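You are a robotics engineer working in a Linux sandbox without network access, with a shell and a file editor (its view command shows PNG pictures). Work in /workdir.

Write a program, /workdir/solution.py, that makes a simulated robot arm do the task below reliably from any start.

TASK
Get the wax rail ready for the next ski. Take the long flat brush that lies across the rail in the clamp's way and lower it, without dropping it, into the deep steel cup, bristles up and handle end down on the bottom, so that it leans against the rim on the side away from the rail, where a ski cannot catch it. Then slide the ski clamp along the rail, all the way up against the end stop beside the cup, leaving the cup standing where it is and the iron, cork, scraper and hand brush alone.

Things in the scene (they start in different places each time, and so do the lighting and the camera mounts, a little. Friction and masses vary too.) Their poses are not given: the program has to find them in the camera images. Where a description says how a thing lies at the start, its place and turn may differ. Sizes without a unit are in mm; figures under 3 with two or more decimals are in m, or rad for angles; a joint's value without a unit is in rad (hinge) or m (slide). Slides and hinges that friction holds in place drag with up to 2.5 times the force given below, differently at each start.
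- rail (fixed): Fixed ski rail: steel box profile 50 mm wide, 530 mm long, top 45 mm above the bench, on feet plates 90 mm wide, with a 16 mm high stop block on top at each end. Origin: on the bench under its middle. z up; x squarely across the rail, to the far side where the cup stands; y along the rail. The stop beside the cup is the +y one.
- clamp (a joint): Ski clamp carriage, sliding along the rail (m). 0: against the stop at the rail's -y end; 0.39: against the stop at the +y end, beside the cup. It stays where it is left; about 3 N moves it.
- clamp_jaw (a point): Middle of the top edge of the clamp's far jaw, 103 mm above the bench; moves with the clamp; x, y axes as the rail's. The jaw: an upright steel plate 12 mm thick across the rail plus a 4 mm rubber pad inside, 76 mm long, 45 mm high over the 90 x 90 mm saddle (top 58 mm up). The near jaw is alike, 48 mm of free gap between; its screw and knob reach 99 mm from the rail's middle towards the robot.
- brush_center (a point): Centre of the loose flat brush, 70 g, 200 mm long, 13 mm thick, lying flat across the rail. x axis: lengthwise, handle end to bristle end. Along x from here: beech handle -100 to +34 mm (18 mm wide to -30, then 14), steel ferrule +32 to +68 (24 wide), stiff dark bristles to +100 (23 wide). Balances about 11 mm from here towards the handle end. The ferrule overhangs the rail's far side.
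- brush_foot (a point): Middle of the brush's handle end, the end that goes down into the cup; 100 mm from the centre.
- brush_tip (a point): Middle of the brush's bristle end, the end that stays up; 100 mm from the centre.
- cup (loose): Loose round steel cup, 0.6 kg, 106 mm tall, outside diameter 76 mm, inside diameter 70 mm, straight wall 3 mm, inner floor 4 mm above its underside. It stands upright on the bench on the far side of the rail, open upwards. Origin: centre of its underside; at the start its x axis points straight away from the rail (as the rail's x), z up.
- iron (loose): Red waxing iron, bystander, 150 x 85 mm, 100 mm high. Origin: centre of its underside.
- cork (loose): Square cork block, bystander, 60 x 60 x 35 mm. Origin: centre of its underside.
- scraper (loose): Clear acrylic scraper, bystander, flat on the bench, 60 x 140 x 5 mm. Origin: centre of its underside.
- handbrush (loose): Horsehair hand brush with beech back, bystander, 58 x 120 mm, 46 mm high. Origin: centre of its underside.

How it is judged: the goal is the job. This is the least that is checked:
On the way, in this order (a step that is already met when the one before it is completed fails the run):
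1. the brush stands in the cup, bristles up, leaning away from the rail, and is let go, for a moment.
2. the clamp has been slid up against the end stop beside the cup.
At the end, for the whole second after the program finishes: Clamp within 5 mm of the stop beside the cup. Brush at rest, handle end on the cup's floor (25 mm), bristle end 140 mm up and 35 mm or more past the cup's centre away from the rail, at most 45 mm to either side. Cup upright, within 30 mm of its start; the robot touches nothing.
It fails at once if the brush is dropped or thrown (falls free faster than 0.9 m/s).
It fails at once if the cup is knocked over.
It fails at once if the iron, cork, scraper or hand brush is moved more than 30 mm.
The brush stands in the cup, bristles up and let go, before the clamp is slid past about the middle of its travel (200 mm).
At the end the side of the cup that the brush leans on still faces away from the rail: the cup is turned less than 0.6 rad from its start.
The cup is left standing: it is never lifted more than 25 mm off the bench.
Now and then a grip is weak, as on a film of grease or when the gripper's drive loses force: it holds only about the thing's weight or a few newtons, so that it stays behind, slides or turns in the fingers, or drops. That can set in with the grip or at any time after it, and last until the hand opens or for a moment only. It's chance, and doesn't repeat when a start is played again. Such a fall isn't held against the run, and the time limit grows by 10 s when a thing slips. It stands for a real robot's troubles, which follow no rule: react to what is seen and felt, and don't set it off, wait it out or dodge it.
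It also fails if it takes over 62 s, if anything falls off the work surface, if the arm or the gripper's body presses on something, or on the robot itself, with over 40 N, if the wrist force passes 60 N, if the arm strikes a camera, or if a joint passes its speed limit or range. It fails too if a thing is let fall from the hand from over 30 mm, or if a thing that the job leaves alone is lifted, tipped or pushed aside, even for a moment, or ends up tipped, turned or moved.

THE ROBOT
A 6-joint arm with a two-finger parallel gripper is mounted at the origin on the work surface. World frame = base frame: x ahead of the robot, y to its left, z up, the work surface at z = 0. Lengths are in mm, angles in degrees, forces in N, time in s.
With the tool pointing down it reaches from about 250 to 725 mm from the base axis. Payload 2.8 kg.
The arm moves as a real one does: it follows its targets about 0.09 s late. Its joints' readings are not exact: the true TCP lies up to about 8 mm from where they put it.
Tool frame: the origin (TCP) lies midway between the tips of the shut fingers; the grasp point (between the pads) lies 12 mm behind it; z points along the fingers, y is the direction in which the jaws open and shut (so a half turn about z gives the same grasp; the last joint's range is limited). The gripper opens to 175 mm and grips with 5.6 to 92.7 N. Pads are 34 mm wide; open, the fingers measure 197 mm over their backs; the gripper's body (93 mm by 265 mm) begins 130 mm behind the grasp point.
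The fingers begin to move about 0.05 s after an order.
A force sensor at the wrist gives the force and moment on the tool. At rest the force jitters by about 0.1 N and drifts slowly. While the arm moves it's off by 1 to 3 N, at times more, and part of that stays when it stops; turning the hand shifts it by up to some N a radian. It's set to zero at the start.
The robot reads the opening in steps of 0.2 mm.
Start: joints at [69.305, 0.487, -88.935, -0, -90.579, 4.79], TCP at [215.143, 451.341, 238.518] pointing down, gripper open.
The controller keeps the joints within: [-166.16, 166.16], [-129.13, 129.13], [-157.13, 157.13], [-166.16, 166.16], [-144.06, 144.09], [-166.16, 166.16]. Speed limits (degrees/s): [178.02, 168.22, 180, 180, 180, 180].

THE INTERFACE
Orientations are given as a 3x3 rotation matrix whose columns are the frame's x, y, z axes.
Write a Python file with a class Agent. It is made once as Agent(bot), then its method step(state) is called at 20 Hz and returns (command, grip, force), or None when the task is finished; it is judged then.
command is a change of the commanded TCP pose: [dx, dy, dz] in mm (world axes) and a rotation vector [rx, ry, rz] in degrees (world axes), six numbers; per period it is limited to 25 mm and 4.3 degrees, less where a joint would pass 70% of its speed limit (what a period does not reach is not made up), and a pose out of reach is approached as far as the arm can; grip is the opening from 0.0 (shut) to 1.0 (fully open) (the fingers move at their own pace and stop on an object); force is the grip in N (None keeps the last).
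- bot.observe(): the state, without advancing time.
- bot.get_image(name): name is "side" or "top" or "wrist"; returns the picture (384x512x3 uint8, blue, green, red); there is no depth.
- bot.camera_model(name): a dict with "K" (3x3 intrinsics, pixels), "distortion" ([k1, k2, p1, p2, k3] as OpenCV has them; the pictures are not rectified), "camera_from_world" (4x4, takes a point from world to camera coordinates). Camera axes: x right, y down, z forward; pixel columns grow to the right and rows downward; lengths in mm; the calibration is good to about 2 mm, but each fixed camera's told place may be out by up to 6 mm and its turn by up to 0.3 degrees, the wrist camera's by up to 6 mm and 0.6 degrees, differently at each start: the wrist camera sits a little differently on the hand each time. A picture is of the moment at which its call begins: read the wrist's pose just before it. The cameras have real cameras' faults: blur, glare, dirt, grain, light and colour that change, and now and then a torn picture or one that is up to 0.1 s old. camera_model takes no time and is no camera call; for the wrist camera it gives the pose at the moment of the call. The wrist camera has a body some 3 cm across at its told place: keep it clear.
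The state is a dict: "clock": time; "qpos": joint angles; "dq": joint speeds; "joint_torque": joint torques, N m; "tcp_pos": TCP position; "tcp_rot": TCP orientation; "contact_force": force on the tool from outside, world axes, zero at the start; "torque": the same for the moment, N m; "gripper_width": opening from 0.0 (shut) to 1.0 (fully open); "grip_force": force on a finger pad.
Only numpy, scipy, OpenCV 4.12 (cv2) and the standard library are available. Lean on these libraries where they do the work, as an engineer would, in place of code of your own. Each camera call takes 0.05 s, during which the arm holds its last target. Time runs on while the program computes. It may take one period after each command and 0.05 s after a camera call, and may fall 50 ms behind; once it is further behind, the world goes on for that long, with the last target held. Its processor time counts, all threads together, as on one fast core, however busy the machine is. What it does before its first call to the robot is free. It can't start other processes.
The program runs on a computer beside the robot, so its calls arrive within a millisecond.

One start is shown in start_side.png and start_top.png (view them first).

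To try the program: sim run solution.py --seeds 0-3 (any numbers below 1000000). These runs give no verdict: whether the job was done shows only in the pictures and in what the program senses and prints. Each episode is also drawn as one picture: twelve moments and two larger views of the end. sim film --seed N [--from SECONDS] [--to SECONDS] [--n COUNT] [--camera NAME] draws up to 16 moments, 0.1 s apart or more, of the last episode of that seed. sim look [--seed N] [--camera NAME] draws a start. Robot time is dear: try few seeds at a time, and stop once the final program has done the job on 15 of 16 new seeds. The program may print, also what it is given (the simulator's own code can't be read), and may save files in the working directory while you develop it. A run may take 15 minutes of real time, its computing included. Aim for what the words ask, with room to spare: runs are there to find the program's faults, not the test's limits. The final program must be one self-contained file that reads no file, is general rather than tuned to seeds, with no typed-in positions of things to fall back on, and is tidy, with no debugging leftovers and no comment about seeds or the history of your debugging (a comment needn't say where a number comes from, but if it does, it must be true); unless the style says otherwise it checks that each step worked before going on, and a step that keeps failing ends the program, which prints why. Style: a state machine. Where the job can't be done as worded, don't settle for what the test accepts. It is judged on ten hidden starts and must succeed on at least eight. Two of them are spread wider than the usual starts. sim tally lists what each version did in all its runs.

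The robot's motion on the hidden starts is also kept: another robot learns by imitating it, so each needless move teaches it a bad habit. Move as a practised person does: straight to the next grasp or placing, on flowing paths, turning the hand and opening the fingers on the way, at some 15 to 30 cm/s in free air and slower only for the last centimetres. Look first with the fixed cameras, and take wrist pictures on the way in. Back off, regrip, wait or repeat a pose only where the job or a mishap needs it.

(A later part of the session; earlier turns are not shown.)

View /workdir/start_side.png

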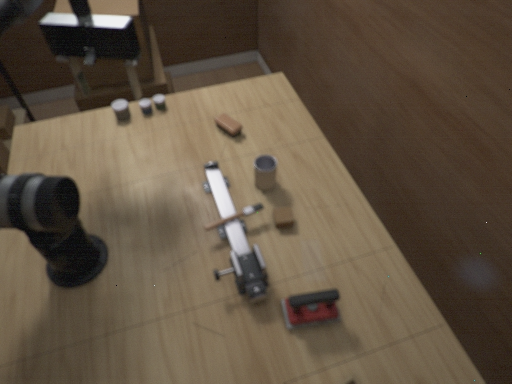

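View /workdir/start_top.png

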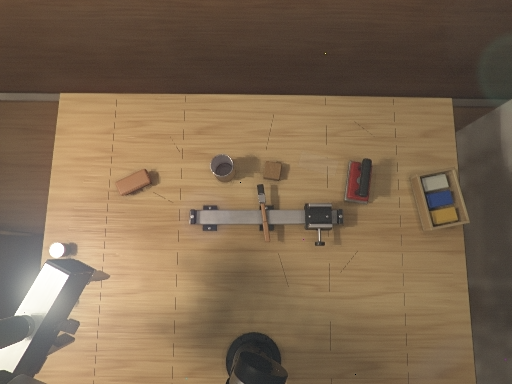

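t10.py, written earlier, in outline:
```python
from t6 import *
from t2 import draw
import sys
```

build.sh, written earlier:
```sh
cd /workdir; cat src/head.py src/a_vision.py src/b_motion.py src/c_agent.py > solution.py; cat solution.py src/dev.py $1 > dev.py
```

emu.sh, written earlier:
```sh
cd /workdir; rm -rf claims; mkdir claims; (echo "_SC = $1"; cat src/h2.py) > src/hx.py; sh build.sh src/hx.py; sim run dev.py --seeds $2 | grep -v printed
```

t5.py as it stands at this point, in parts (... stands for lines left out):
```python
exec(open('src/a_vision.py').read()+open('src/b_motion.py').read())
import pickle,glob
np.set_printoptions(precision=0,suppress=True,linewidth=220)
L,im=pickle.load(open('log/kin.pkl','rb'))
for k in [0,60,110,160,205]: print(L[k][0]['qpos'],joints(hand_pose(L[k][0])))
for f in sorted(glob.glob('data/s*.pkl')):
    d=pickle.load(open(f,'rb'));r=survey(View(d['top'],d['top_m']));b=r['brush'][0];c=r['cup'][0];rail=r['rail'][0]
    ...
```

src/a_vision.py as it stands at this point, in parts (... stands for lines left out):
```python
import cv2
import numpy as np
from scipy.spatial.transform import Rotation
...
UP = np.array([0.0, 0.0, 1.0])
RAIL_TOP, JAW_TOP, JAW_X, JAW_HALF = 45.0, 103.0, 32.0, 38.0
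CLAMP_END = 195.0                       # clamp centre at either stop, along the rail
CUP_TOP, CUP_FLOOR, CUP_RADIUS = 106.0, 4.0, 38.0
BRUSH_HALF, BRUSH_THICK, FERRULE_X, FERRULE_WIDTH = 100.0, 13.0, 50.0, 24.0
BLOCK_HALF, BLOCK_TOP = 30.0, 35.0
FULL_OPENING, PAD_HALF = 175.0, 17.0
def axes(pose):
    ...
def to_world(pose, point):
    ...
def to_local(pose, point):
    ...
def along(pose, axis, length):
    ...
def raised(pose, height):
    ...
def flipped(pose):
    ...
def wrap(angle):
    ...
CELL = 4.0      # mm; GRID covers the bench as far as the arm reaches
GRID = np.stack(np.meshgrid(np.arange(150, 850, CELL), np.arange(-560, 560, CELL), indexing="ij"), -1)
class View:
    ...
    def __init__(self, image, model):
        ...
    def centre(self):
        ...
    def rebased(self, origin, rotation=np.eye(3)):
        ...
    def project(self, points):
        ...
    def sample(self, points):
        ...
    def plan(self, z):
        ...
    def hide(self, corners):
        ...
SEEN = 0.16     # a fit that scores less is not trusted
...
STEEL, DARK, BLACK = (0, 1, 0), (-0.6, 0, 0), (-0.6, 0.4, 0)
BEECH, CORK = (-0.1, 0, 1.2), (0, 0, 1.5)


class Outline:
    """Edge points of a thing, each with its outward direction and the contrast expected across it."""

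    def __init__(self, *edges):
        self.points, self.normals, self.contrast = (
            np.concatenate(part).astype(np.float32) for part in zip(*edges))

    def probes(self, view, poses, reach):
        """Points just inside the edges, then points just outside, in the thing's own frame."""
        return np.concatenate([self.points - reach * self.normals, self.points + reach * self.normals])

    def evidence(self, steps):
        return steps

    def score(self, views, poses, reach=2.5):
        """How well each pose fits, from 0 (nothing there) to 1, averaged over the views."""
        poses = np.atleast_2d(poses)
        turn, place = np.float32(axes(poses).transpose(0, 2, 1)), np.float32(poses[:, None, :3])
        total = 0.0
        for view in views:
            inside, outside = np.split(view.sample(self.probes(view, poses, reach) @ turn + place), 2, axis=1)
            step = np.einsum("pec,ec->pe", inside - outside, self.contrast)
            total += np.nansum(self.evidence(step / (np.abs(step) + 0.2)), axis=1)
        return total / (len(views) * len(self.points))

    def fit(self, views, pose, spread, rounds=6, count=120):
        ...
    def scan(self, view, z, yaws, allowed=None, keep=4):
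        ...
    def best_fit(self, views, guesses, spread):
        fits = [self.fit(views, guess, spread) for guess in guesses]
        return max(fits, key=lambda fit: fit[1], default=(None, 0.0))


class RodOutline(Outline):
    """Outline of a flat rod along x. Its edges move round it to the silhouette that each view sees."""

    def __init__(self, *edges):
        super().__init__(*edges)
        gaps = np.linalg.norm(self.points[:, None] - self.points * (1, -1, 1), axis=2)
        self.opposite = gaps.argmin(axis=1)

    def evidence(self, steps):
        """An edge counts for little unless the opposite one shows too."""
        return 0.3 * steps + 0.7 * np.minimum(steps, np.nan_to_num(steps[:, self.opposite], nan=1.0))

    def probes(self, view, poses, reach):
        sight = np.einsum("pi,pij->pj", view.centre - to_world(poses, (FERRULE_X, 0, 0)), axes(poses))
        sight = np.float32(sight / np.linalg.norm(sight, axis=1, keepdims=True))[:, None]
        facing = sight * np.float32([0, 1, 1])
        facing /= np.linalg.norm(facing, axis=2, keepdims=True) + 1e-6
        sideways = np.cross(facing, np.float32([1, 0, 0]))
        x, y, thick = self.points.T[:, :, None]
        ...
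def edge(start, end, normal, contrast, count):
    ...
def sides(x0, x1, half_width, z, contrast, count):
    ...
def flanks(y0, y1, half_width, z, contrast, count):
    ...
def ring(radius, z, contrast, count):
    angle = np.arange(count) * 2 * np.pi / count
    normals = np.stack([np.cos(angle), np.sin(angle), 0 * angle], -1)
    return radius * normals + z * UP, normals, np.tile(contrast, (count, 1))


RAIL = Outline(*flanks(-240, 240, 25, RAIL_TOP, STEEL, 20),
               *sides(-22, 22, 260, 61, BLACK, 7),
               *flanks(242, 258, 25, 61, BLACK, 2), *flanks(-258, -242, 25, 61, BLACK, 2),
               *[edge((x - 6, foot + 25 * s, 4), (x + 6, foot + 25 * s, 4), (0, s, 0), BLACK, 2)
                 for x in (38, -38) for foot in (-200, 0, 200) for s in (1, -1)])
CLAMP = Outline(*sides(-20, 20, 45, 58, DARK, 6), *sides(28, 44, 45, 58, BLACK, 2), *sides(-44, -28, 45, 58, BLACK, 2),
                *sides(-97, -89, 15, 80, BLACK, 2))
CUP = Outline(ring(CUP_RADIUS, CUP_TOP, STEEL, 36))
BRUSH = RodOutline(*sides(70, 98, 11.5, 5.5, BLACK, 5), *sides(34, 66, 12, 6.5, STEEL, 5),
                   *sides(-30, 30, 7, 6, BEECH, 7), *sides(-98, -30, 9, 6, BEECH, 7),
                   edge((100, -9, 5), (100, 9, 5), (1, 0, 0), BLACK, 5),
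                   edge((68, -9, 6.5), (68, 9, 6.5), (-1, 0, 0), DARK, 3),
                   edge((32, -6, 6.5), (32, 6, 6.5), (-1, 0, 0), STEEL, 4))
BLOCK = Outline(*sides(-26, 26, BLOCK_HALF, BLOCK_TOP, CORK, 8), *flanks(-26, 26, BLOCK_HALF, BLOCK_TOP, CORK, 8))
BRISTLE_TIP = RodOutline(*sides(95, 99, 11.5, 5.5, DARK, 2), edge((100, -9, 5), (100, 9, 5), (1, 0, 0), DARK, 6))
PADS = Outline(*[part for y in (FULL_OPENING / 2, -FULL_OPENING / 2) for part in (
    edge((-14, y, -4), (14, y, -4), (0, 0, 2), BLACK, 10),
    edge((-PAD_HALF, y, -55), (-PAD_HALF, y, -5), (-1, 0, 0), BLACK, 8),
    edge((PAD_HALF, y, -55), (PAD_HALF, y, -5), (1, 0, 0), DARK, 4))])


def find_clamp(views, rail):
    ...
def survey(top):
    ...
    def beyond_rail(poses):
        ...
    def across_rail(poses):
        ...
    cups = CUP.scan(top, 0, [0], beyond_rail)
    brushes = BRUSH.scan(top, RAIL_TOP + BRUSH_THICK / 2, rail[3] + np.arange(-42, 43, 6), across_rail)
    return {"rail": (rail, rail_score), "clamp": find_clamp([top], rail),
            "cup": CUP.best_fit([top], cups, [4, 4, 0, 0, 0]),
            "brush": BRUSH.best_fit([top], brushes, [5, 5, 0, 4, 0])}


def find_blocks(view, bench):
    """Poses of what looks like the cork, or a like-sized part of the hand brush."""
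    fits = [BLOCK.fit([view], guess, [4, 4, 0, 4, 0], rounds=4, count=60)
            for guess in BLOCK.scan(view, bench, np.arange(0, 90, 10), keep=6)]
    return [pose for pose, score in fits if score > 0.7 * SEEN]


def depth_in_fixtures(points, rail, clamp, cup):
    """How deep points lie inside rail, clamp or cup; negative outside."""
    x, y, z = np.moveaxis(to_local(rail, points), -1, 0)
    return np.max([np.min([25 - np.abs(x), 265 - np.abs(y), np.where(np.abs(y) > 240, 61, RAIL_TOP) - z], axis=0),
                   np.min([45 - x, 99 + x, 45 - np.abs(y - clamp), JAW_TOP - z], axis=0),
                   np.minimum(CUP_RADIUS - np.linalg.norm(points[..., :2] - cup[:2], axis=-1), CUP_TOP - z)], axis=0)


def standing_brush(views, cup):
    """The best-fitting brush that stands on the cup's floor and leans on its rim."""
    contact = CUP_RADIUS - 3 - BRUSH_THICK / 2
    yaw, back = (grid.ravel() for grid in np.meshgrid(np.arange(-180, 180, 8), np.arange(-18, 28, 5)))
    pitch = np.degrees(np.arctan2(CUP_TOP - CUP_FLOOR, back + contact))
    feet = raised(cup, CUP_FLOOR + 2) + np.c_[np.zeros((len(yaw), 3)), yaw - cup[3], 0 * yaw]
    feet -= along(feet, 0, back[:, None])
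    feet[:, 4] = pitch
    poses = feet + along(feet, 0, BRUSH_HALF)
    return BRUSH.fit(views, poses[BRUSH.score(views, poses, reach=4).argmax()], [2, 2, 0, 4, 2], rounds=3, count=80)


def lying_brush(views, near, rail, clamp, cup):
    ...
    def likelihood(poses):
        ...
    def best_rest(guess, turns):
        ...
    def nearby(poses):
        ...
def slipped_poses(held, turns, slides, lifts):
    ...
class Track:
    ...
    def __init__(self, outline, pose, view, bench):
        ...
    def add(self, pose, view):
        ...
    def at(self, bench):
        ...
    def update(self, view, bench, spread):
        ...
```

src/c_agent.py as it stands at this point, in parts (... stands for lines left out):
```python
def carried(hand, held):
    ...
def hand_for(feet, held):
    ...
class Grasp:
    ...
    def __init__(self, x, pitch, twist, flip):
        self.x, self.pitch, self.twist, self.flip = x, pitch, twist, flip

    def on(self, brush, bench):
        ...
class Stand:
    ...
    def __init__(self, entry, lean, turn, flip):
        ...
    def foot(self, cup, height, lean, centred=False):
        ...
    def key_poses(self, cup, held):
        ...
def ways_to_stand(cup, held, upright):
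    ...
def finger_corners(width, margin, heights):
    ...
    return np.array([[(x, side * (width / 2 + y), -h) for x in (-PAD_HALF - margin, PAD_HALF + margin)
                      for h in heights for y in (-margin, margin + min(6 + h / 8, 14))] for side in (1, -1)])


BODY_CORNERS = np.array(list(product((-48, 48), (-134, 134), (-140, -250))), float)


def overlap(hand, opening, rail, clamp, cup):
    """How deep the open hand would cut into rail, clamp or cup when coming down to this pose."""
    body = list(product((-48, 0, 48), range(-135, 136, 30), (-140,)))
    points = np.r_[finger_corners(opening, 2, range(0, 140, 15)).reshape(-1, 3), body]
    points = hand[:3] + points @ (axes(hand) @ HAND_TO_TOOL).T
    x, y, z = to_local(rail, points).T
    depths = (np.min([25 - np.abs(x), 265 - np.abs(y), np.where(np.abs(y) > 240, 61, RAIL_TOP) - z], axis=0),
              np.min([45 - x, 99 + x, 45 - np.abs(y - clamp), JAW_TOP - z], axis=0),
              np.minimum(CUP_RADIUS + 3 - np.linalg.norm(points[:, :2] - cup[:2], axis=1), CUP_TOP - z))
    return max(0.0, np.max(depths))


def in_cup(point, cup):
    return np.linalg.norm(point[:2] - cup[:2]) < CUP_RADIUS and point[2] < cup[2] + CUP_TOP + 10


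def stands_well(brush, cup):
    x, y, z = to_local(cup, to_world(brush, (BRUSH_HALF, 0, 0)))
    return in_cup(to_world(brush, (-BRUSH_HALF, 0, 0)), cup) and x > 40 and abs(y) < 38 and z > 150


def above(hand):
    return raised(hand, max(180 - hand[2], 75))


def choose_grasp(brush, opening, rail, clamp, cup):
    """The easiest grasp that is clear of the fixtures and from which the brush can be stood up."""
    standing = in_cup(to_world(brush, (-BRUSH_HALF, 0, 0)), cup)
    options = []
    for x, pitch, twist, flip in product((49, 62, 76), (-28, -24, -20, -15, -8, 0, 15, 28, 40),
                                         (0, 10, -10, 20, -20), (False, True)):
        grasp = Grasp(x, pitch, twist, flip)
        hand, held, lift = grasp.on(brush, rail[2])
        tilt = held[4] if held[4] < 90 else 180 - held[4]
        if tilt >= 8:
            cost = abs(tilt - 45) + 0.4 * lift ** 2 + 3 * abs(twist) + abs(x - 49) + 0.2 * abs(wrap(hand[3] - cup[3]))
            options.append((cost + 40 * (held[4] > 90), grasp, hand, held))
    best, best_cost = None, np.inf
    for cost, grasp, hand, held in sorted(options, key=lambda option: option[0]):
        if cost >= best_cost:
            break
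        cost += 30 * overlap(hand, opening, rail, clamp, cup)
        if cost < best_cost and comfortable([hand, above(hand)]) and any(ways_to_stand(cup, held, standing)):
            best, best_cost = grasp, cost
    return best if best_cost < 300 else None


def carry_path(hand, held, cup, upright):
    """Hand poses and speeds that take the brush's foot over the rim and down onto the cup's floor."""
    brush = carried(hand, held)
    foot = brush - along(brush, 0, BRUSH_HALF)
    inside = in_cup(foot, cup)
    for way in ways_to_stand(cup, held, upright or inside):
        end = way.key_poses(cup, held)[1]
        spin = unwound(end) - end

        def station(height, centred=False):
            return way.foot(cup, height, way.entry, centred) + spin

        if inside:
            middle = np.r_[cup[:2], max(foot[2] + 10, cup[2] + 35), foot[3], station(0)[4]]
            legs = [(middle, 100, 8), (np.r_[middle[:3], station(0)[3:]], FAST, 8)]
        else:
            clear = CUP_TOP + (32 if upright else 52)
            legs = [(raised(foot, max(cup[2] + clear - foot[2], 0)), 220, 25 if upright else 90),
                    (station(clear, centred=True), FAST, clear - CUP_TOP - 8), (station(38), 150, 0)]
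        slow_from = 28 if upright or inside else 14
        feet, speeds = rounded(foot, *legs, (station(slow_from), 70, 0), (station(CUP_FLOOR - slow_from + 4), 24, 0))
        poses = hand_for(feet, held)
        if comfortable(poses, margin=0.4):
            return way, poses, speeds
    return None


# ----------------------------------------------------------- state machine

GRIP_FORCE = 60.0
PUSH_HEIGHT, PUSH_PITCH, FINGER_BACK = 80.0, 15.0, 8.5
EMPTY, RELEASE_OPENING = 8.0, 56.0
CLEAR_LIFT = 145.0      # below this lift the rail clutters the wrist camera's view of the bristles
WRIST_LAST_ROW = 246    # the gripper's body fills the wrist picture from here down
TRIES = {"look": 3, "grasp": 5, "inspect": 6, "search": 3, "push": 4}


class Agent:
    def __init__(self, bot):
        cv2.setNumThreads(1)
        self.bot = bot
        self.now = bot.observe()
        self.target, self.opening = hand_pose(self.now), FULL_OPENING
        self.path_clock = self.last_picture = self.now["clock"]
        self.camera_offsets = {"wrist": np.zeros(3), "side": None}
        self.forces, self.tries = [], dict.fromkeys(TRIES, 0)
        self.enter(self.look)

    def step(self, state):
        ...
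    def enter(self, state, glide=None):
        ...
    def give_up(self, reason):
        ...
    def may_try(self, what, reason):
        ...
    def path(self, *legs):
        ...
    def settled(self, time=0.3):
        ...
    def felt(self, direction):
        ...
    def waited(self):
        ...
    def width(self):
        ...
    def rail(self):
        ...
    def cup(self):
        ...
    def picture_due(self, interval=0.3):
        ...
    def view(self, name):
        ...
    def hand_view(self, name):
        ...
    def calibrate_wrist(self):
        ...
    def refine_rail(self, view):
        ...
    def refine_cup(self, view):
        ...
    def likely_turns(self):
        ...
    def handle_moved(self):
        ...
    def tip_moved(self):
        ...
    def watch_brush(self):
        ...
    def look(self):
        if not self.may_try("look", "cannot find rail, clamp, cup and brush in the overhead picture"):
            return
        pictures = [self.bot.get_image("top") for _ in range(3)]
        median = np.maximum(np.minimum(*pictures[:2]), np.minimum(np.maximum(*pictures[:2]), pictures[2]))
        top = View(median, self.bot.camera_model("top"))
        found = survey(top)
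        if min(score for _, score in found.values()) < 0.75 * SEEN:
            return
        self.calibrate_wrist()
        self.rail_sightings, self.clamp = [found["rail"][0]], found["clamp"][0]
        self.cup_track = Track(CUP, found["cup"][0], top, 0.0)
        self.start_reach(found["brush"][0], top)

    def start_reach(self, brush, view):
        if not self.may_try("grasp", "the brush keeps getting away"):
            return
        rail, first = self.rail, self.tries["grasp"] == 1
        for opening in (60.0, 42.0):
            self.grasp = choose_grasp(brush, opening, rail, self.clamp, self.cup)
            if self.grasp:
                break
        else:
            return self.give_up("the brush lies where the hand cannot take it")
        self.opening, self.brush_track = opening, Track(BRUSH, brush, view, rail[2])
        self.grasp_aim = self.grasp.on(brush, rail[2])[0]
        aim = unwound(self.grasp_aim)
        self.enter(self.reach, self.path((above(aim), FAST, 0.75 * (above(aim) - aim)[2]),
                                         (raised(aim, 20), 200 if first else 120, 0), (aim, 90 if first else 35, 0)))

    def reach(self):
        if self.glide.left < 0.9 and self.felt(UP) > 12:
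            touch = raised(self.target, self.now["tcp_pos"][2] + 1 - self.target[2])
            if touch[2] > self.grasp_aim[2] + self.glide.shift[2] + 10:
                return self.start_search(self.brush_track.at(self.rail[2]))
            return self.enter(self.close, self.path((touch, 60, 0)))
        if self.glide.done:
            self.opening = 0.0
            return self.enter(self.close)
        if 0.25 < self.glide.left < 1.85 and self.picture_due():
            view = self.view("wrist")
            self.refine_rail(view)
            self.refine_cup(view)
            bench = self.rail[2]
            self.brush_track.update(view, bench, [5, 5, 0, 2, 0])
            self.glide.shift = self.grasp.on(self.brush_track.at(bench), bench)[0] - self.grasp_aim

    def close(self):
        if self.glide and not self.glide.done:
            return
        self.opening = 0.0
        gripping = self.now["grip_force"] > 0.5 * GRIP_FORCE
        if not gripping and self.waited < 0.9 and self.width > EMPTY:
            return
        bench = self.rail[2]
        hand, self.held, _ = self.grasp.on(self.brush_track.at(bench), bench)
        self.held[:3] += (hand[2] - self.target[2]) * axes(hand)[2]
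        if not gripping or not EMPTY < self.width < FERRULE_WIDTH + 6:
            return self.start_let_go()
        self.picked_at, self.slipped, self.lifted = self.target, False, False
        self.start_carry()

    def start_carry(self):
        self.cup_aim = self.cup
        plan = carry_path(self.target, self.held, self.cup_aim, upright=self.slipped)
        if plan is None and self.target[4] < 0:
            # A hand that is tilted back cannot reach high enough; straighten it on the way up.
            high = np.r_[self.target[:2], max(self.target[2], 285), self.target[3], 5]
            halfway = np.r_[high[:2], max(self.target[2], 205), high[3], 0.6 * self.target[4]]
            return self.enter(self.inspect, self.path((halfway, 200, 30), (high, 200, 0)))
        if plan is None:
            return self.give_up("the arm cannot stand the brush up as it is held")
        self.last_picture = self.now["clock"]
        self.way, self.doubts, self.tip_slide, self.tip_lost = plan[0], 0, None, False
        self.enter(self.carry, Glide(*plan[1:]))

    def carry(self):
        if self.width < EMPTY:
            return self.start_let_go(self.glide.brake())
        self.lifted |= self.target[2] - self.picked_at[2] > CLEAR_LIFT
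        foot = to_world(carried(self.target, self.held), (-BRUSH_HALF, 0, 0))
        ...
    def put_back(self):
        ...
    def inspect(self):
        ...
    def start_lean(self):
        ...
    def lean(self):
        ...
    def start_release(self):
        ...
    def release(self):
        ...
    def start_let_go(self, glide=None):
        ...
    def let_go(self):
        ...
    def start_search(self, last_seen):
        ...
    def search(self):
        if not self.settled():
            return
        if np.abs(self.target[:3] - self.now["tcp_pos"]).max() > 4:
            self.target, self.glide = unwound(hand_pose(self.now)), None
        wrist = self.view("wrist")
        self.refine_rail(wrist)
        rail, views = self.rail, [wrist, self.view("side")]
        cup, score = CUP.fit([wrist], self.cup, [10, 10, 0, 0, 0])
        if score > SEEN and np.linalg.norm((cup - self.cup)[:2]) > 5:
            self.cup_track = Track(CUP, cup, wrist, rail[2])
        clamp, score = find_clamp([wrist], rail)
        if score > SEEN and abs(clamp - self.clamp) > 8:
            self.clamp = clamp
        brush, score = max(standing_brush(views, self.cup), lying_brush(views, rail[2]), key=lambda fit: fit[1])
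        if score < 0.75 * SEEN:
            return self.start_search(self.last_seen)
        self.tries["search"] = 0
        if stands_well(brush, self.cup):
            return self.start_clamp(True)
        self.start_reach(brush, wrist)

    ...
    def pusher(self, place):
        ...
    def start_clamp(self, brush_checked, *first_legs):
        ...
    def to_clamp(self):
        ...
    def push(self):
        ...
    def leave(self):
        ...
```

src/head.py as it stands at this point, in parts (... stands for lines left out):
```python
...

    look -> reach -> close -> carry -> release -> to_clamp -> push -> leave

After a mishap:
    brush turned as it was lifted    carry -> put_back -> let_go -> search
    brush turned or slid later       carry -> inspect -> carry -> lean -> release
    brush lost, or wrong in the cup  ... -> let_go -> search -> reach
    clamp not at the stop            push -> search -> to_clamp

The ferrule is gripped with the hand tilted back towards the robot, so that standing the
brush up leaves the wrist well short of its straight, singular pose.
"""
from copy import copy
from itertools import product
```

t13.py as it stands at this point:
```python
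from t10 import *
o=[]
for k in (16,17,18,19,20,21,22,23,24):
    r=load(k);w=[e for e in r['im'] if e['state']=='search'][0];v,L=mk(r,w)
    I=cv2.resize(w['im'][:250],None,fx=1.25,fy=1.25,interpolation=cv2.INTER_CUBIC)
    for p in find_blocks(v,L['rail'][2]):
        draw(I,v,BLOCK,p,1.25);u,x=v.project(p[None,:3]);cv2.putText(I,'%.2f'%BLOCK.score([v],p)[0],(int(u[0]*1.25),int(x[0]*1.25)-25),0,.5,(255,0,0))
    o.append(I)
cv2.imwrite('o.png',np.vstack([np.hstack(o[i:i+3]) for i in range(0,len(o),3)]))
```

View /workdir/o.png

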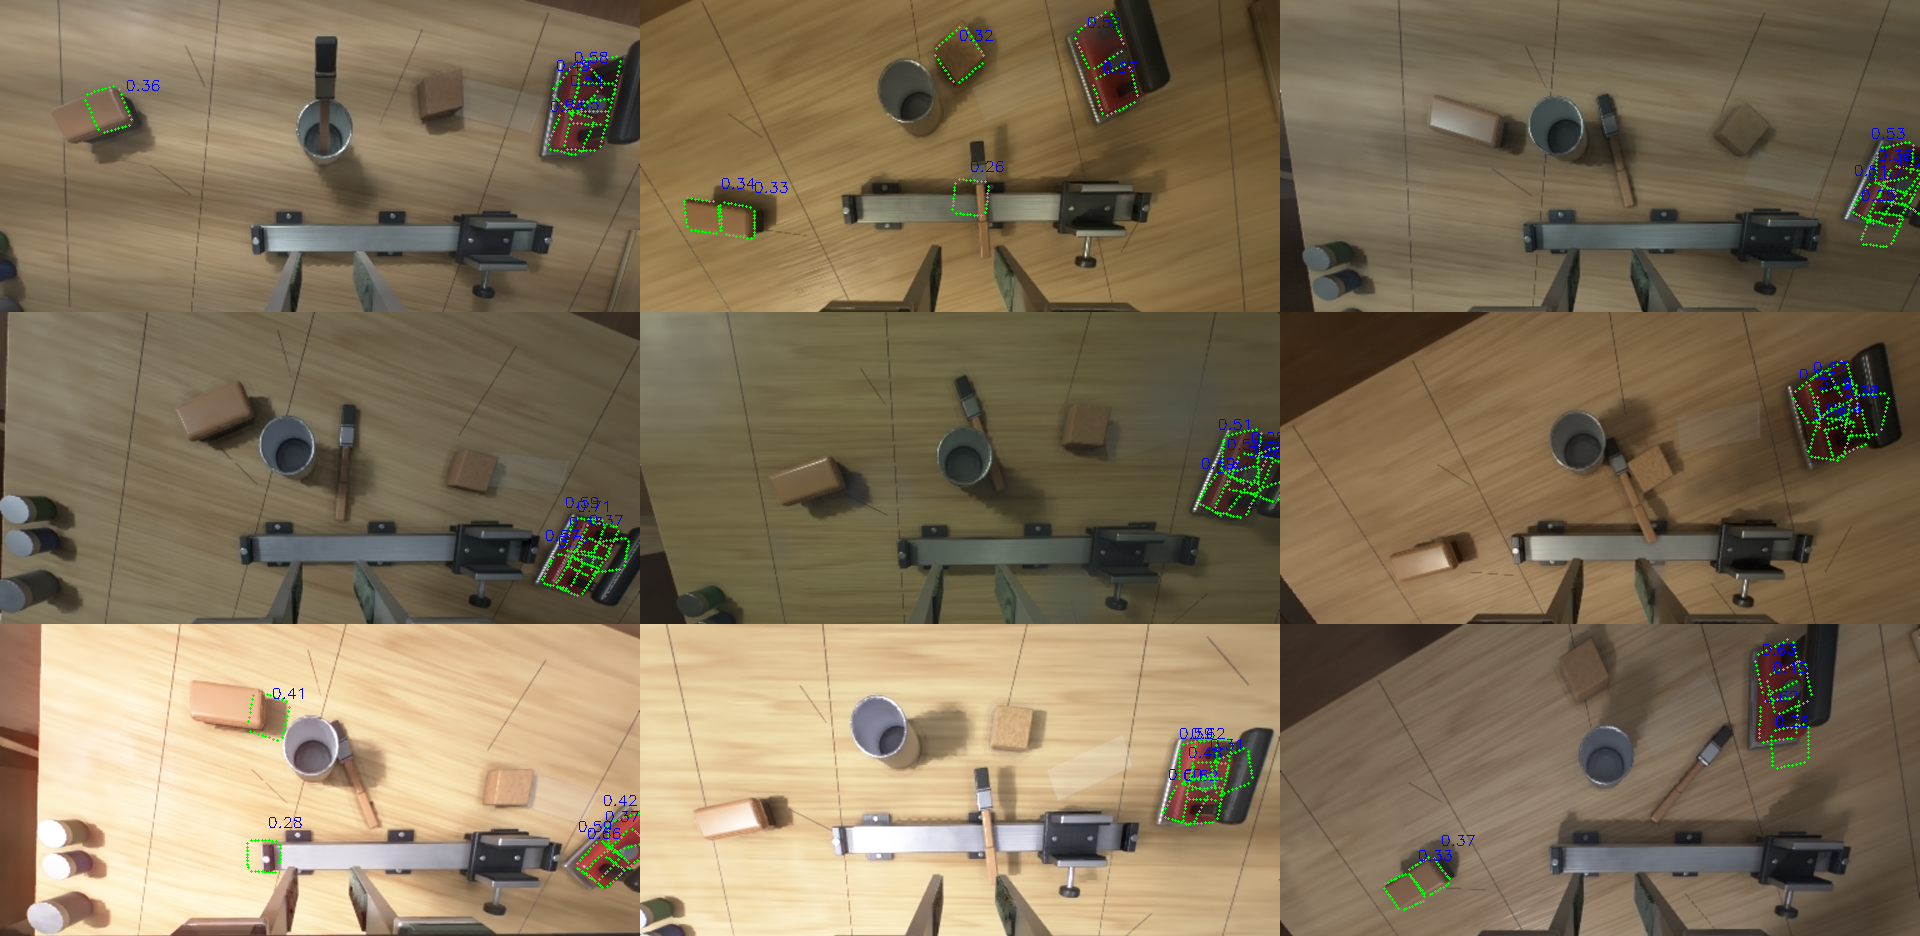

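```bash
cd /workdir; python3 - <<'E'
s=open('src/a_vision.py').read()
a=s.index("    def __init__(self, *edges):\n        super()");b=s.index("    def probes(self, view, poses, reach):\n        sight")
s=s[:a]+s[b:]
s=s.replace('''    def __init__(self, *edges):
        self.points, self.normals, self.contrast = (
            np.concatenate(part).astype(np.float32) for part in zip(*edges))
''','''    def __init__(self, *edges, mirror=(1, 1, 1)):
        """With `mirror`, an edge counts for little unless its mirror image shows too."""
        self.points, self.normals, self.contrast = (
            np.concatenate(part).astype(np.float32) for part in zip(*edges))
        self.opposite = np.linalg.norm(self.points[:, None] - self.points * mirror, axis=2).argmin(axis=1)
''')
s=s.replace('''    def evidence(self, steps):
        return steps

''','')
s=s.replace('''            total += np.nansum(self.evidence(step / (np.abs(step) + 0.2)), axis=1)''','''            step /= np.abs(step) + 0.2
            total += np.nansum(0.3 * step + 0.7 * np.fmin(step, step[:, self.opposite]), axis=1)''')
s=s.replace("(-1, 0, 0), STEEL, 4))","(-1, 0, 0), STEEL, 4), mirror=(1, -1, 1))").replace("DARK, 2), edge((100, -9, 5), (100, 9, 5), (1, 0, 0), DARK, 6))","DARK, 2),\n                         edge((100, -9, 5), (100, 9, 5), (1, 0, 0), DARK, 6), mirror=(1, -1, 1))")
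s=s.replace("CORK, 8), *flanks(-26, 26, BLOCK_HALF, BLOCK_TOP, CORK, 8))","CORK, 8),\n                *flanks(-26, 26, BLOCK_HALF, BLOCK_TOP, CORK, 8), mirror=(-1, -1, 1))")
a=s.index("def find_blocks");b=s.index("def depth_in_fixtures");s=s[:a]+s[b:]
s=s.replace("def standing_brush",'''def find_blocks(view, brush, rail, clamp, cup):
    """Poses of what looks like the cork, or a like-sized part of another bystander, beside the brush."""
    def beside_brush(poses):
        x, y, _ = np.moveaxis(to_local(brush, poses[..., :3]), -1, 0)
        return (np.abs(x) < 150) & (np.abs(y) > 25) & (np.abs(y) < 100) & (
            depth_in_fixtures(poses[..., :3], rail, clamp, cup) < -BLOCK_HALF)

    fits = [BLOCK.fit([view], guess, [4, 4, 0, 4, 0], rounds=4, count=60)
            for guess in BLOCK.scan(view, rail[2], np.arange(0, 90, 10), beside_brush, keep=6)]
    return [pose for pose, score in fits if score > 0.5 * SEEN]


def standing_brush''')
open('src/a_vision.py','w').write(s)

s=open('src/c_agent.py').read()
a=s.index("def overlap");b=s.index("def in_cup")
s=s[:a]+'''def overlap(hand, opening, rail, clamp, cup, blocks):
    """How deep the open hand would cut into a fixture or a block when coming down to this pose."""
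    body = list(product((-48, 0, 48), range(-135, 136, 30), (-140,)))
    points = np.r_[finger_corners(opening, 3, range(0, 140, 15)).reshape(-1, 3), body]
    points = hand[:3] + points @ (axes(hand) @ HAND_TO_TOOL).T
    depths = [((BLOCK_HALF, BLOCK_HALF, BLOCK_TOP) - np.abs(to_local(block, points))).min(axis=1) for block in blocks]
    return max(0.0, np.max([depth_in_fixtures(points, rail, clamp, cup), *depths]))


'''+s[b:]
a=s.index("def choose_grasp");b=s.index("def carry_path")
s=s[:a]+'''def across_rail(rail, y, flip):
    """The foot's pose for a brush that lies balanced across the rail, bristles to the far side."""
    foot = np.r_[to_world(rail, (12 - BRUSH_HALF, y, RAIL_TOP + BRUSH_THICK / 2)), rail[3], 0]
    return flipped(foot) if flip else foot


def choose_grasp(brush, rail, clamp, cup, blocks, blocked):
    """The easiest clear grasp from which the brush can be stood up, or else laid across the rail."""
    standing = in_cup(to_world(brush, (-BRUSH_HALF, 0, 0)), cup)
    twists, both = (0, 10, -10, 20, -20), (False, True)
    ways = list(product((49, 62, 76), (-28, -24, -20, -15, -8, 0, 15, 28, 40), twists, both))
    if abs(brush[4]) < 40:
        ways += product((-11, 12, -45, -70), (0, -12, 12), twists, both)
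    options = []
    for way in ways:
        grasp = Grasp(*way)
        hand, held, lift = grasp.on(brush, rail[2])
        cost = 0.4 * lift ** 2 + 3 * abs(grasp.twist) + 0.2 * abs(wrap(hand[3] - cup[3]))
        cost += 200 * sum(np.linalg.norm(hand[:2] - place[:2]) < 20 for place in blocked)
        tilt = min(held[4], 180 - held[4])
        if grasp.by_handle:
            options.append((cost + 110 + abs(grasp.x + 11) + abs(grasp.pitch), grasp, hand, held))
        elif tilt >= 8:
            options.append((cost + abs(tilt - 45) + abs(grasp.x - 49) + 40 * (held[4] > 90), grasp, hand, held))

    def leads_on(grasp, held):
        if grasp.by_handle:
            return comfortable(hand_for(across_rail(rail, 0, grasp.flip), held))
        return any(ways_to_stand(cup, held, standing))

    best, best_cost = None, 450.0
    for cost, grasp, hand, held in sorted(options, key=lambda option: option[0]):
        if cost >= best_cost:
            break
        grasp.opening, cost = min(((opening, cost + extra + 30 * overlap(hand, opening, rail, clamp, cup, blocks))
                                   for opening, extra in ((60, 0), (38 if grasp.by_handle else 44, 15))),
                                  key=lambda choice: choice[1])
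        if cost < best_cost and comfortable([hand, above(hand)]) and leads_on(grasp, held):
            best, best_cost = grasp, cost
    return best


'''+s[b:]
s=s.replace('''        self.x, self.pitch, self.twist, self.flip = x, pitch, twist, flip
''','''        self.x, self.pitch, self.twist, self.flip = x, pitch, twist, flip
        self.by_handle, self.opening = x < 30, None
''')
a=s.index("        rail, first = self.rail");b=s.index("        self.grasp_aim = ")
s=s[:a]+'''        rail, first = self.rail, self.tries["grasp"] == 1
        blocks = [] if first else find_blocks(view, brush, rail, self.clamp, self.cup)
        self.grasp = choose_grasp(brush, rail, self.clamp, self.cup, blocks, self.blocked)
        if self.grasp is None:
            return self.give_up("the brush lies where the hand cannot take it")
        self.opening, self.brush_track = self.grasp.opening, Track(BRUSH, brush, view, rail[2])
'''+s[b:]
s=s.replace("(raised(aim, 20), 200 if first else 120, 0), (aim, 90 if first else 35, 0)))","*descent))")
s=s.replace("        aim = unwound(self.grasp_aim)\n","""        aim = unwound(self.grasp_aim)
        descent = [(raised(aim, 20), 200, 0), (aim, 90, 0)] if first else [(raised(aim, 42), 150, 0), (aim, 40, 0)]
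""")
s=s.replace('''(above(aim) - aim)[2]),
                                         *descent))''','''(above(aim) - aim)[2]), *descent))''')
s=s.replace('''        if self.glide.left < 0.9 and self.felt(UP) > 12:''','''        if self.glide.speed < 155 and self.glide.left < 2 and self.felt(UP) > (12 if self.glide.speed > 45 else 6):''')
s=s.replace('''+ 10:
                return self.start_search''','''+ 10:
                self.blocked.append(touch)
                return self.start_search''')
s=s.replace("self.forces, self.tries = [], dict","self.forces, self.blocked, self.tries = [], [], dict")
s=s.replace('''        self.picked_at, self.slipped, self.lifted = self.target, False, False
        self.start_carry()
''','''        self.picked_at, self.slipped, self.lifted = self.target, False, False
        if self.grasp.by_handle:
            return self.start_lay_down()
        self.start_carry()

    def start_lay_down(self):
        """The ferrule could not be reached where the brush fell, so it goes back across the rail first."""
        rail, brush = self.rail, carried(self.target, self.held)
        foot, end = brush - along(brush, 0, BRUSH_HALF), across_rail(rail, self.free_place, self.grasp.flip)
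        hand = hand_for(end, self.held)
        end += unwound(hand) - hand
        lift = max(145 - min(foot[2], 2 * brush[2] - foot[2]), 0)
        feet, speeds = rounded(foot, (raised(foot, lift), 200, 25), (raised(end, 95), FAST, 25),
                               (raised(end, 14), 150, 0), (raised(end, -9), 25, 0))
        self.enter(self.lay_down, Glide(hand_for(feet, self.held), speeds))

    def lay_down(self):
        if self.width < EMPTY:
            self.start_let_go(self.glide.brake())
        elif self.glide.done or self.glide.left < 1.8 and self.felt(UP) > (4.5 if self.glide.speed < 40 else 11):
            self.start_let_go()
''')
s=s.replace('''        self.start_reach(found["brush"][0], top)''','''        self.free_place = to_local(self.rail, found["brush"][0][:3])[1]
        self.start_reach(found["brush"][0], top)''')
s=s.replace('''        brush, score = max(standing_brush(views, self.cup), lying_brush(views, rail[2]), key=lambda fit: fit[1])
        if score < 0.75 * SEEN:''','''        brush, score = standing_brush(views, self.cup)
        if score < 1.5 * SEEN:
            lying = lying_brush(views, self.last_seen, rail, self.clamp, self.cup)
            brush, score = max((brush, score), lying, key=lambda fit: fit[1])
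        if score < SEEN * (0.75 if self.tries["search"] == TRIES["search"] else 1.1):''')
s=s.replace('"grasp": 5','"grasp": 6')
open('src/c_agent.py','w').write(s)
s=open('src/head.py').read()
s=s.replace("    clamp not at","    its ferrule cannot be reached    reach -> close -> lay_down -> let_go -> search\n    clamp not at")
open('src/head.py','w').write(s)
E
sh build.sh; sed -i "s/find_blocks(v,L\['rail'\]\[2\])/find_blocks(v,BR[k],L['rail'],L['clamp'],L['cup'])/; s/^o=\[\]/o=[];BR={16:[686,58,93,11,63],17:[477,-67,46,-12,0],18:[625,131,3,24,0],19:[602,139,3,15,0],20:[662,103,5,22,0],21:[590,-1,30,3,-15],22:[604,177,2,43,0],23:[534,-16,47,10,0],24:[568,-167,4,-61,0]};BR={k:np.array(v,float) for k,v in BR.items()}/" t13.py
sed -i "s/^    o.append(I)/    o.append(I);t=time.time();g=choose_grasp(BR[k],L['rail'],L['clamp'],L['cup'],find_blocks(v,BR[k],L['rail'],L['clamp'],L['cup']),[]);print(k,g and vars(g),time.time()-t)/" t13.py; python3 t13.py
```

View /workdir/o.png

```text
16 {'x': 49, 'pitch': 15, 'twist': 0, 'flip': False, 'by_handle': False, 'opening': 60} 0.32268500328063965
17 {'x': 49, 'pitch': -28, 'twist': 0, 'flip': False, 'by_handle': False, 'opening': 60} 0.3898024559020996
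18 {'x': 49, 'pitch': -8, 'twist': 0, 'flip': False, 'by_handle': False, 'opening': 60} 0.44330596923828125
19 {'x': -11, 'pitch': 0, 'twist': 0, 'flip': False, 'by_handle': True, 'opening': 60} 0.5169086456298828
20 {'x': 12, 'pitch': 0, 'twist': -20, 'flip': False, 'by_handle': True, 'opening': 38} 0.9053070545196533
21 {'x': -11, 'pitch': 0, 'twist': 0, 'flip': False, 'by_handle': True, 'opening': 60} 0.43427300453186035
22 {'x': -45, 'pitch': 0, 'twist': 0, 'flip': False, 'by_handle': True, 'opening': 60} 0.5861492156982422
23 {'x': 49, 'pitch': -24, 'twist': 0, 'flip': False, 'by_handle': False, 'opening': 60} 0.35448789596557617
24 {'x': 49, 'pitch': -15, 'twist': 0, 'flip': False, 'by_handle': False, 'opening': 60} 0.26850438117980957
```

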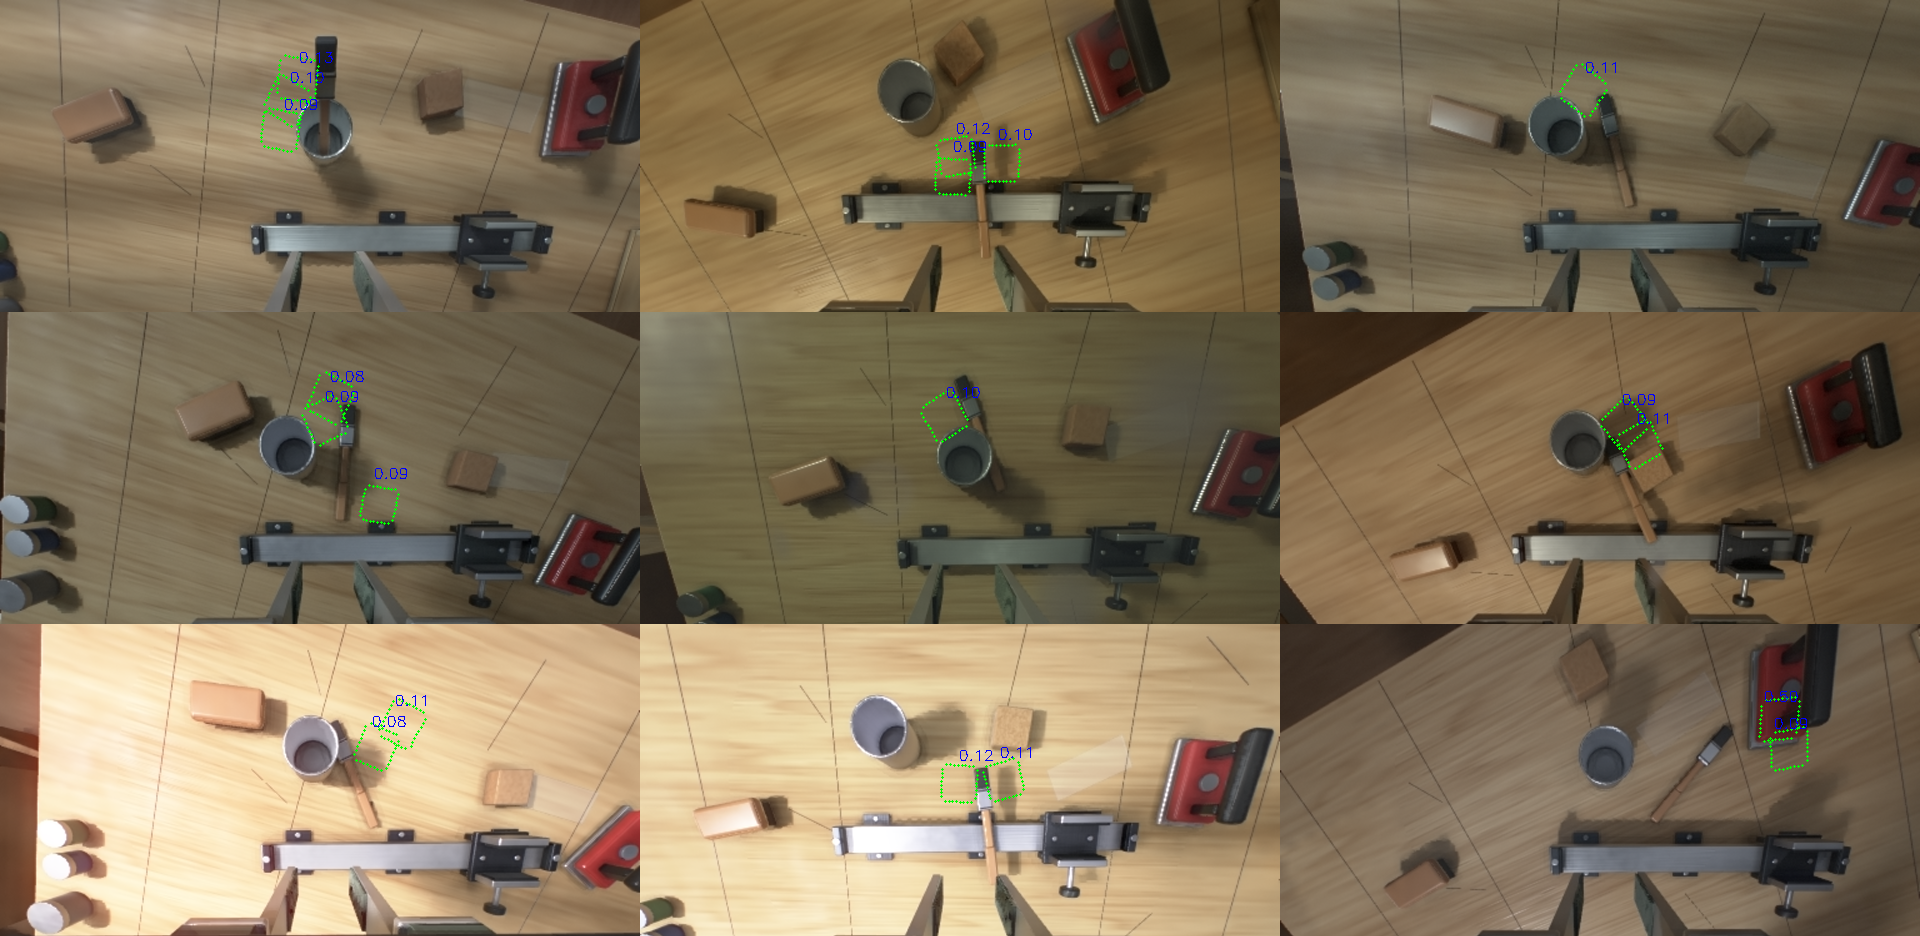

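```bash
cd /workdir; python3 - <<'E'
s=open('src/a_vision.py').read()
s=s.replace('''    fits = [BLOCK.fit''','''    wood = deepcopy(view)
    greyness = wood.channels[..., 1]
    wood.channels[cv2.dilate(np.uint8(greyness > np.nanmedian(greyness) + 0.2), np.ones((3, 3))) > 0] = np.nan
    wood.hide(brush[:3] + list(product((-102, 102), (-12, 12), (-7, 7))) @ axes(brush).T)
    fits = [BLOCK.fit''').replace("BLOCK.fit([view]","BLOCK.fit([wood]").replace("BLOCK.scan(view","BLOCK.scan(wood")
open('src/a_vision.py','w').write(s)
E
sed -i 's/from copy import copy/from copy import copy, deepcopy/' src/head.py; sh build.sh; cat > t13.py <<'E'
from t10 import *
o=[];BR={16:[686,58,93,11,63],17:[477,-67,46,-12,0],18:[625,131,3,24,0],19:[602,139,3,15,0],20:[662,103,5,22,0],21:[590,-1,30,3,-15],22:[604,177,2,43,0],23:[534,-16,47,10,0],24:[568,-167,4,-61,0]}
fake={16:[660,-30,3,0,0],17:[630,-110,3,0,0],18:[600,-10,3,20,0],19:[600,0,3,20,0],20:[640,10,3,0,0],23:[640,-10,3,0,0]}
for k in BR:
    b=np.array(fake.get(k,BR[k]),float)
    r=load(k);w=[e for e in r['im'] if e['state']=='search'][0];v,L=mk(r,w)
    I=cv2.resize(w['im'][:250],None,fx=1.25,fy=1.25,interpolation=cv2.INTER_CUBIC);draw(I,v,BRUSH,b,1.25,(0,0,255))
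    for bb in (b,np.array(BR[k],float)):
      for p in find_blocks(v,bb,L['rail'],L['clamp'],L['cup']):
        draw(I,v,BLOCK,p,1.25);u,x=v.project(p[None,:3]);cv2.putText(I,'%.2f'%BLOCK.score([v],p)[0],(int(u[0]*1.25),int(x[0]*1.25)-25),0,.5,(255,0,0))
    o.append(I);b=np.array(BR[k],float);g=choose_grasp(b,L['rail'],L['clamp'],L['cup'],find_blocks(v,b,L['rail'],L['clamp'],L['cup']),[]);print(k,g and vars(g))
cv2.imwrite('o.png',np.vstack([np.hstack(o[i:i+3]) for i in range(0,len(o),3)]))
E
python3 t13.py
```

View /workdir/o.png

```text
16 {'x': 49, 'pitch': 15, 'twist': 0, 'flip': False, 'by_handle': False, 'opening': 60}
17 {'x': 49, 'pitch': -28, 'twist': 0, 'flip': False, 'by_handle': False, 'opening': 60}
18 {'x': 49, 'pitch': -8, 'twist': 0, 'flip': False, 'by_handle': False, 'opening': 44}
19 {'x': 49, 'pitch': -8, 'twist': 10, 'flip': False, 'by_handle': False, 'opening': 60}
20 {'x': 49, 'pitch': -8, 'twist': 0, 'flip': False, 'by_handle': False, 'opening': 60}
21 {'x': -45, 'pitch': 0, 'twist': 0, 'flip': False, 'by_handle': True, 'opening': 60}
22 {'x': -45, 'pitch': 0, 'twist': 0, 'flip': False, 'by_handle': True, 'opening': 38}
23 {'x': 49, 'pitch': -24, 'twist': 0, 'flip': False, 'by_handle': False, 'opening': 60}
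24 {'x': 49, 'pitch': -15, 'twist': 0, 'flip': False, 'by_handle': False, 'opening': 60}
```

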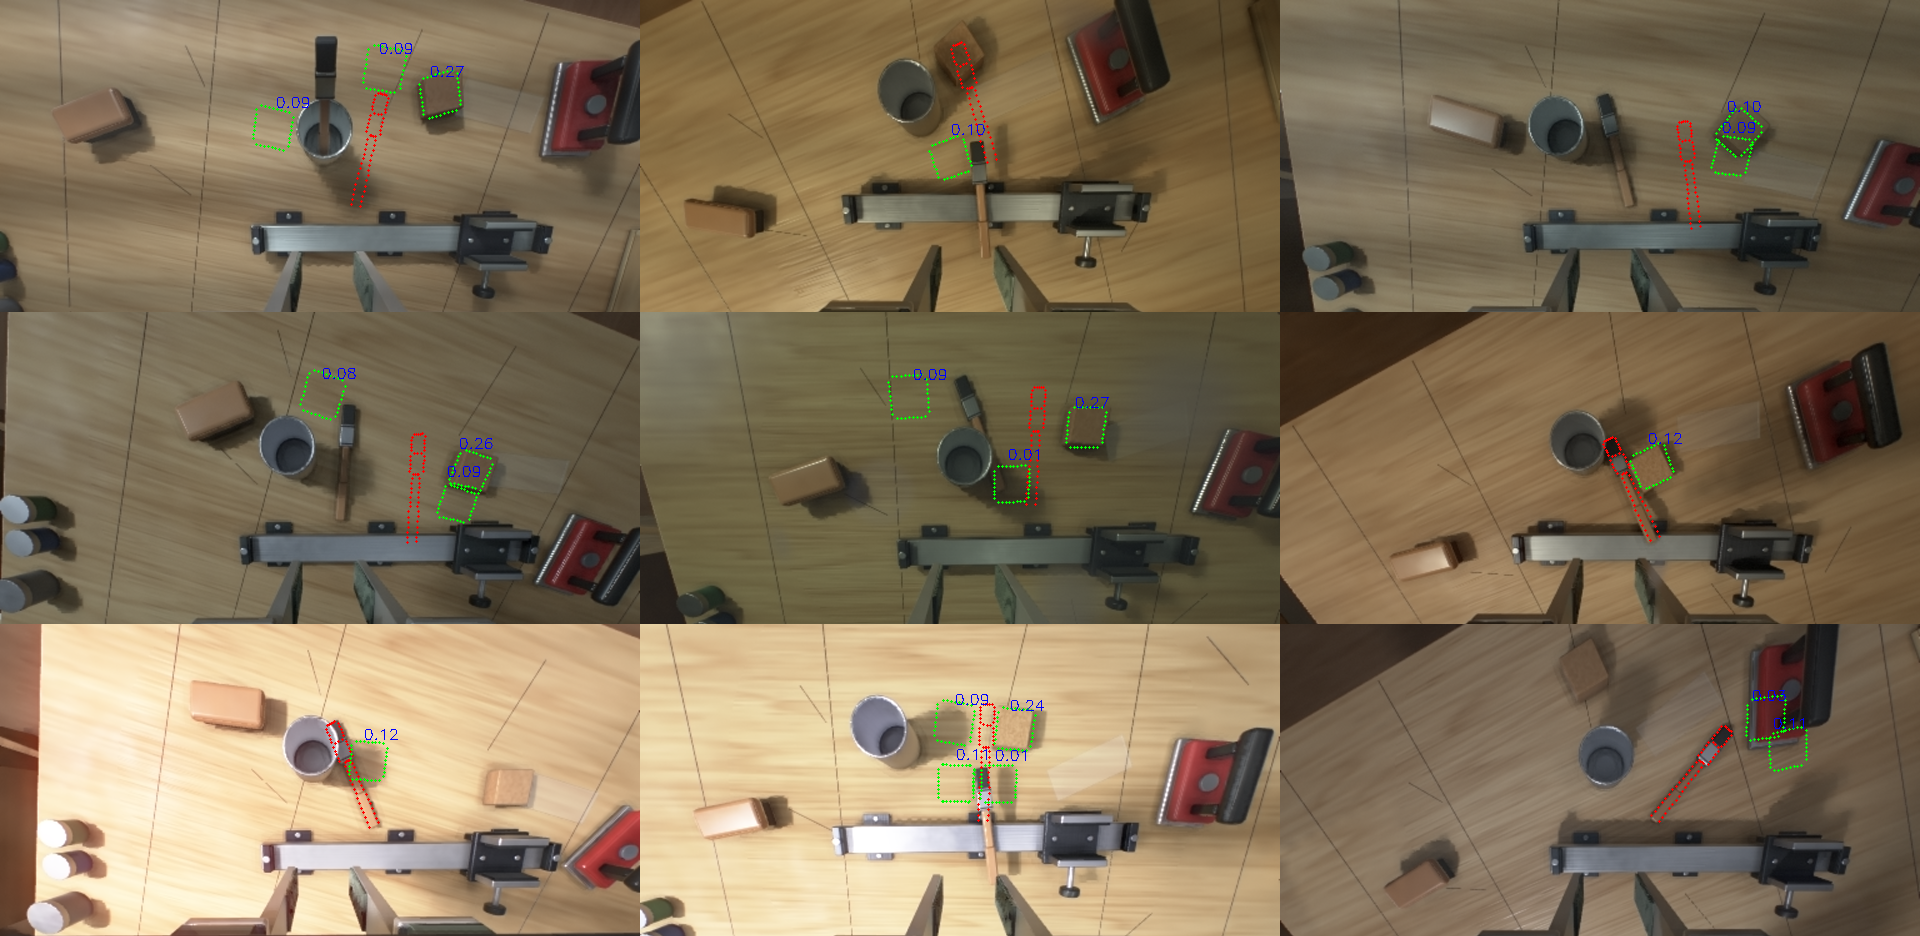

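```bash
cd /workdir; python3 - <<'E'
s=open('src/a_vision.py').read()
s=s.replace("score > 0.5 * SEEN]","score > 0.6 * SEEN]")
open('src/a_vision.py','w').write(s)
s=open('src/c_agent.py').read()
s=s.replace("    return max(0.0, np.max([depth_in_fixtures(points, rail, clamp, cup), *depths]))","    # A block is an uncertain sighting, so it never rules a grasp out on its own.\n    return max(0.0, depth_in_fixtures(points, rail, clamp, cup).max()) + min(np.max(depths, initial=0.0), 7.0)")
open('src/c_agent.py','w').write(s)
E
cat > src/h3.py <<'E'

_step0 = _Real.step
def _step(s, st):
    if s.state.__name__ == 'carry' and not hasattr(s, '_done'):
        s._k = getattr(s, '_k', 0) + 1
        w = 23.8 + max(s._k - 4, 0) // 2 * 0.01
        print('%.2f:%.2f' % (w, st['grip_force']), end=' ')
        if s._k > 70: return None
        return np.zeros(6), w / 175, 5.6
    return _step0(s, st)
_Real.step = _step
E
sh build.sh src/h3.py; sim run dev.py --seeds 21 | grep -v printed;  sh emu.sh "[(0.7,0,0.4)]" 21;  sh emu.sh "[(0.9,0,0.4)]" 24
```

```text
seed 21: ran (8.92 s, 0.27 s of it while the program computed)
  peaks (forces smoothed over 0.04 s; joint_speed as a share of its limit): {'wrist_N': 4.44, 'joint_speed': 0.28}
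    0.00 reach w 174.9 {'x': 49, 'pitch': -28, 'twist': 0, 'flip': False, 'by_handle': False, 'opening': 60} brush [511.7   6.9  51.5  -5.2   0. ]
    3.97 carry w 23.8 [20, 20, 0, False] held [-43.2   0.  -17.    0.   28. ] bench -1.8
    23.80:59.67 23.80:5.60 23.80:5.60 23.80:5.60 23.80:5.60 23.81:5.60 23.81:5.60 23.82:5.60 23.82:5.60 23.83:5.60 23.83:5.60 23.84:5.60 23.84:5.60 23.85:5.60 23.85:5.60 23.86:5.59 23.86:5.59 23.87:5.27 23.87:5.26 23.88:4.94 23.88:4.93 23.89:4.62 23.89:4.61 23.90:4.08 23.90:4.12 23.91:3.78 23.91:3.77 23.92:3.44 23.92:3.43 23.93:3.09 23.93:3.09 23.94:2.73 23.94:2.72 23.95:2.38 23.95:2.38 23.96:2.03 23.96:2.03 23.97:1.69 23.97:1.68 23.98:1.34 23.98:1.33 23.99:0.99 23.99:0.99 24.00:0.64 24.00:0.64 24.01:0.30 24.01:0.29 24.02:0.16 24.02:0.16 24.03:0.16 24.03:0.16 24.04:0.15 24.04:0.16 24.05:0.14 24.05:0.14 24.06:0.14 24.06:0.14 24.07:0.14 24.07:0.13 24.08:0.04 24.08:0.00 24.09:0.00 24.09:0.00 24.10:0.00 24.10:0.00 24.11:0.00 24.11:0.00 24.12:0.00 24.12:0.00 24.13:0.00 24.13:0.00 log /workdir/runs/r025_18659.pkl
seed 21 drawn, picture: /workdir/pics/film_43_21.png
1 run
seed 21: ran (21.32 s, 1.07 s of it while the program computed)
  peaks (forces smoothed over 0.04 s; joint_speed as a share of its limit): {'wrist_N': 16.54, 'joint_speed': 0.49}
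    scenario (0.7, 0, 0.4)
    0.00 reach w 174.9 {'x': 49, 'pitch': -28, 'twist': 0, 'flip': False, 'by_handle': False, 'opening': 60} brush [511.7   6.9  51.5  -5.2   0. ]
    4.08 carry w 23.8 [20, 20, 0, False] held [-43.2   0.  -17.1   0.   28. ] bench -2.8
    5.53 let_go w 4.4 
    5.78 search w 41.4 
        standing_brush [ 671.1   35.3   90.4 -130.    67.6] 0.05 tip [-18.4 -58.5 191.4]
        lying_brush [562.8   6.3  43.  -16.7   0. ] 0.18 
    7.17 reach w 55.9 {'x': 49, 'pitch': -20, 'twist': 0, 'flip': False, 'by_handle': False, 'opening': 60} brush [562.8   6.3  43.  -16.7   0. ]
    10.52 carry w 12.7 [20, 20, 0, False] held [-46.   -0.  -10.8   0.   20. ] bench -9.0
    14.07 release w 12.7 foot [-17.3   0.6   3.6] left 0.4
        standing_brush [650.7  71.7  95.9 162.9  81.7] 0.18 tip [-45.    1.1 203.8]
        standing_brush [698.6  52.7  84.9 -25.7  60.2] 0.24 tip [ 72.9  -0.5 180.6]
    19.37 leave w 0.5 seated True togo -3.4
    19.92 END w 0.5 
    log /workdir/runs/r026_19641.pkl
seed 21 drawn, picture: /workdir/pics/film_44_21.png
1 run
seed 24: ran (22.19 s, 1.04 s of it while the program computed)
  peaks (forces smoothed over 0.04 s; joint_speed as a share of its limit): {'wrist_N': 21.28, 'joint_speed': 0.57}
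    scenario (0.9, 0, 0.4)
    0.00 reach w 174.9 {'x': 49, 'pitch': -28, 'twist': 0, 'flip': False, 'by_handle': False, 'opening': 60} brush [499.4  99.8  51.5  26.1   0. ]
    3.48 carry w 23.8 [20, 20, 0, False] held [-43.2  -0.  -17.1   0.   28. ] bench -4.4
    5.08 let_go w 4.4 
    5.33 search w 41.4 
        standing_brush [ 586.1  249.   100.5 -154.    83.8] 0.05 tip [-37.7  -2.3 204.3]
        lying_brush [626.8 170.5   2.1  29.8   0. ] 0.27 
    6.78 reach w 55.9 {'x': 49, 'pitch': -8, 'twist': 0, 'flip': False, 'by_handle': False, 'opening': 44} brush [626.8 170.5   2.1  29.8   0. ]
    10.49 carry w 23.6 [20, 20, -10, False] held [-48.1  -0.   -3.6   0.    8. ] bench -4.4
    14.49 release w 23.6 foot [-16.9   3.1   5.1] left 0.4
        standing_brush [634.1 259.3  96.1  -4.9  74.5] 0.06 tip [ 45.2 -20.2 196.8]
        standing_brush [632.4 260.7  91.2   0.5  65.7] 0.17 tip [ 63.  -16.1 186.7]
    20.24 leave w 0.5 seated True togo 1.7
    20.79 END w 0.5 
    log /workdir/runs/r027_22020.pkl
seed 24 drawn, picture: /workdir/pics/film_45_24.png
1 run
```

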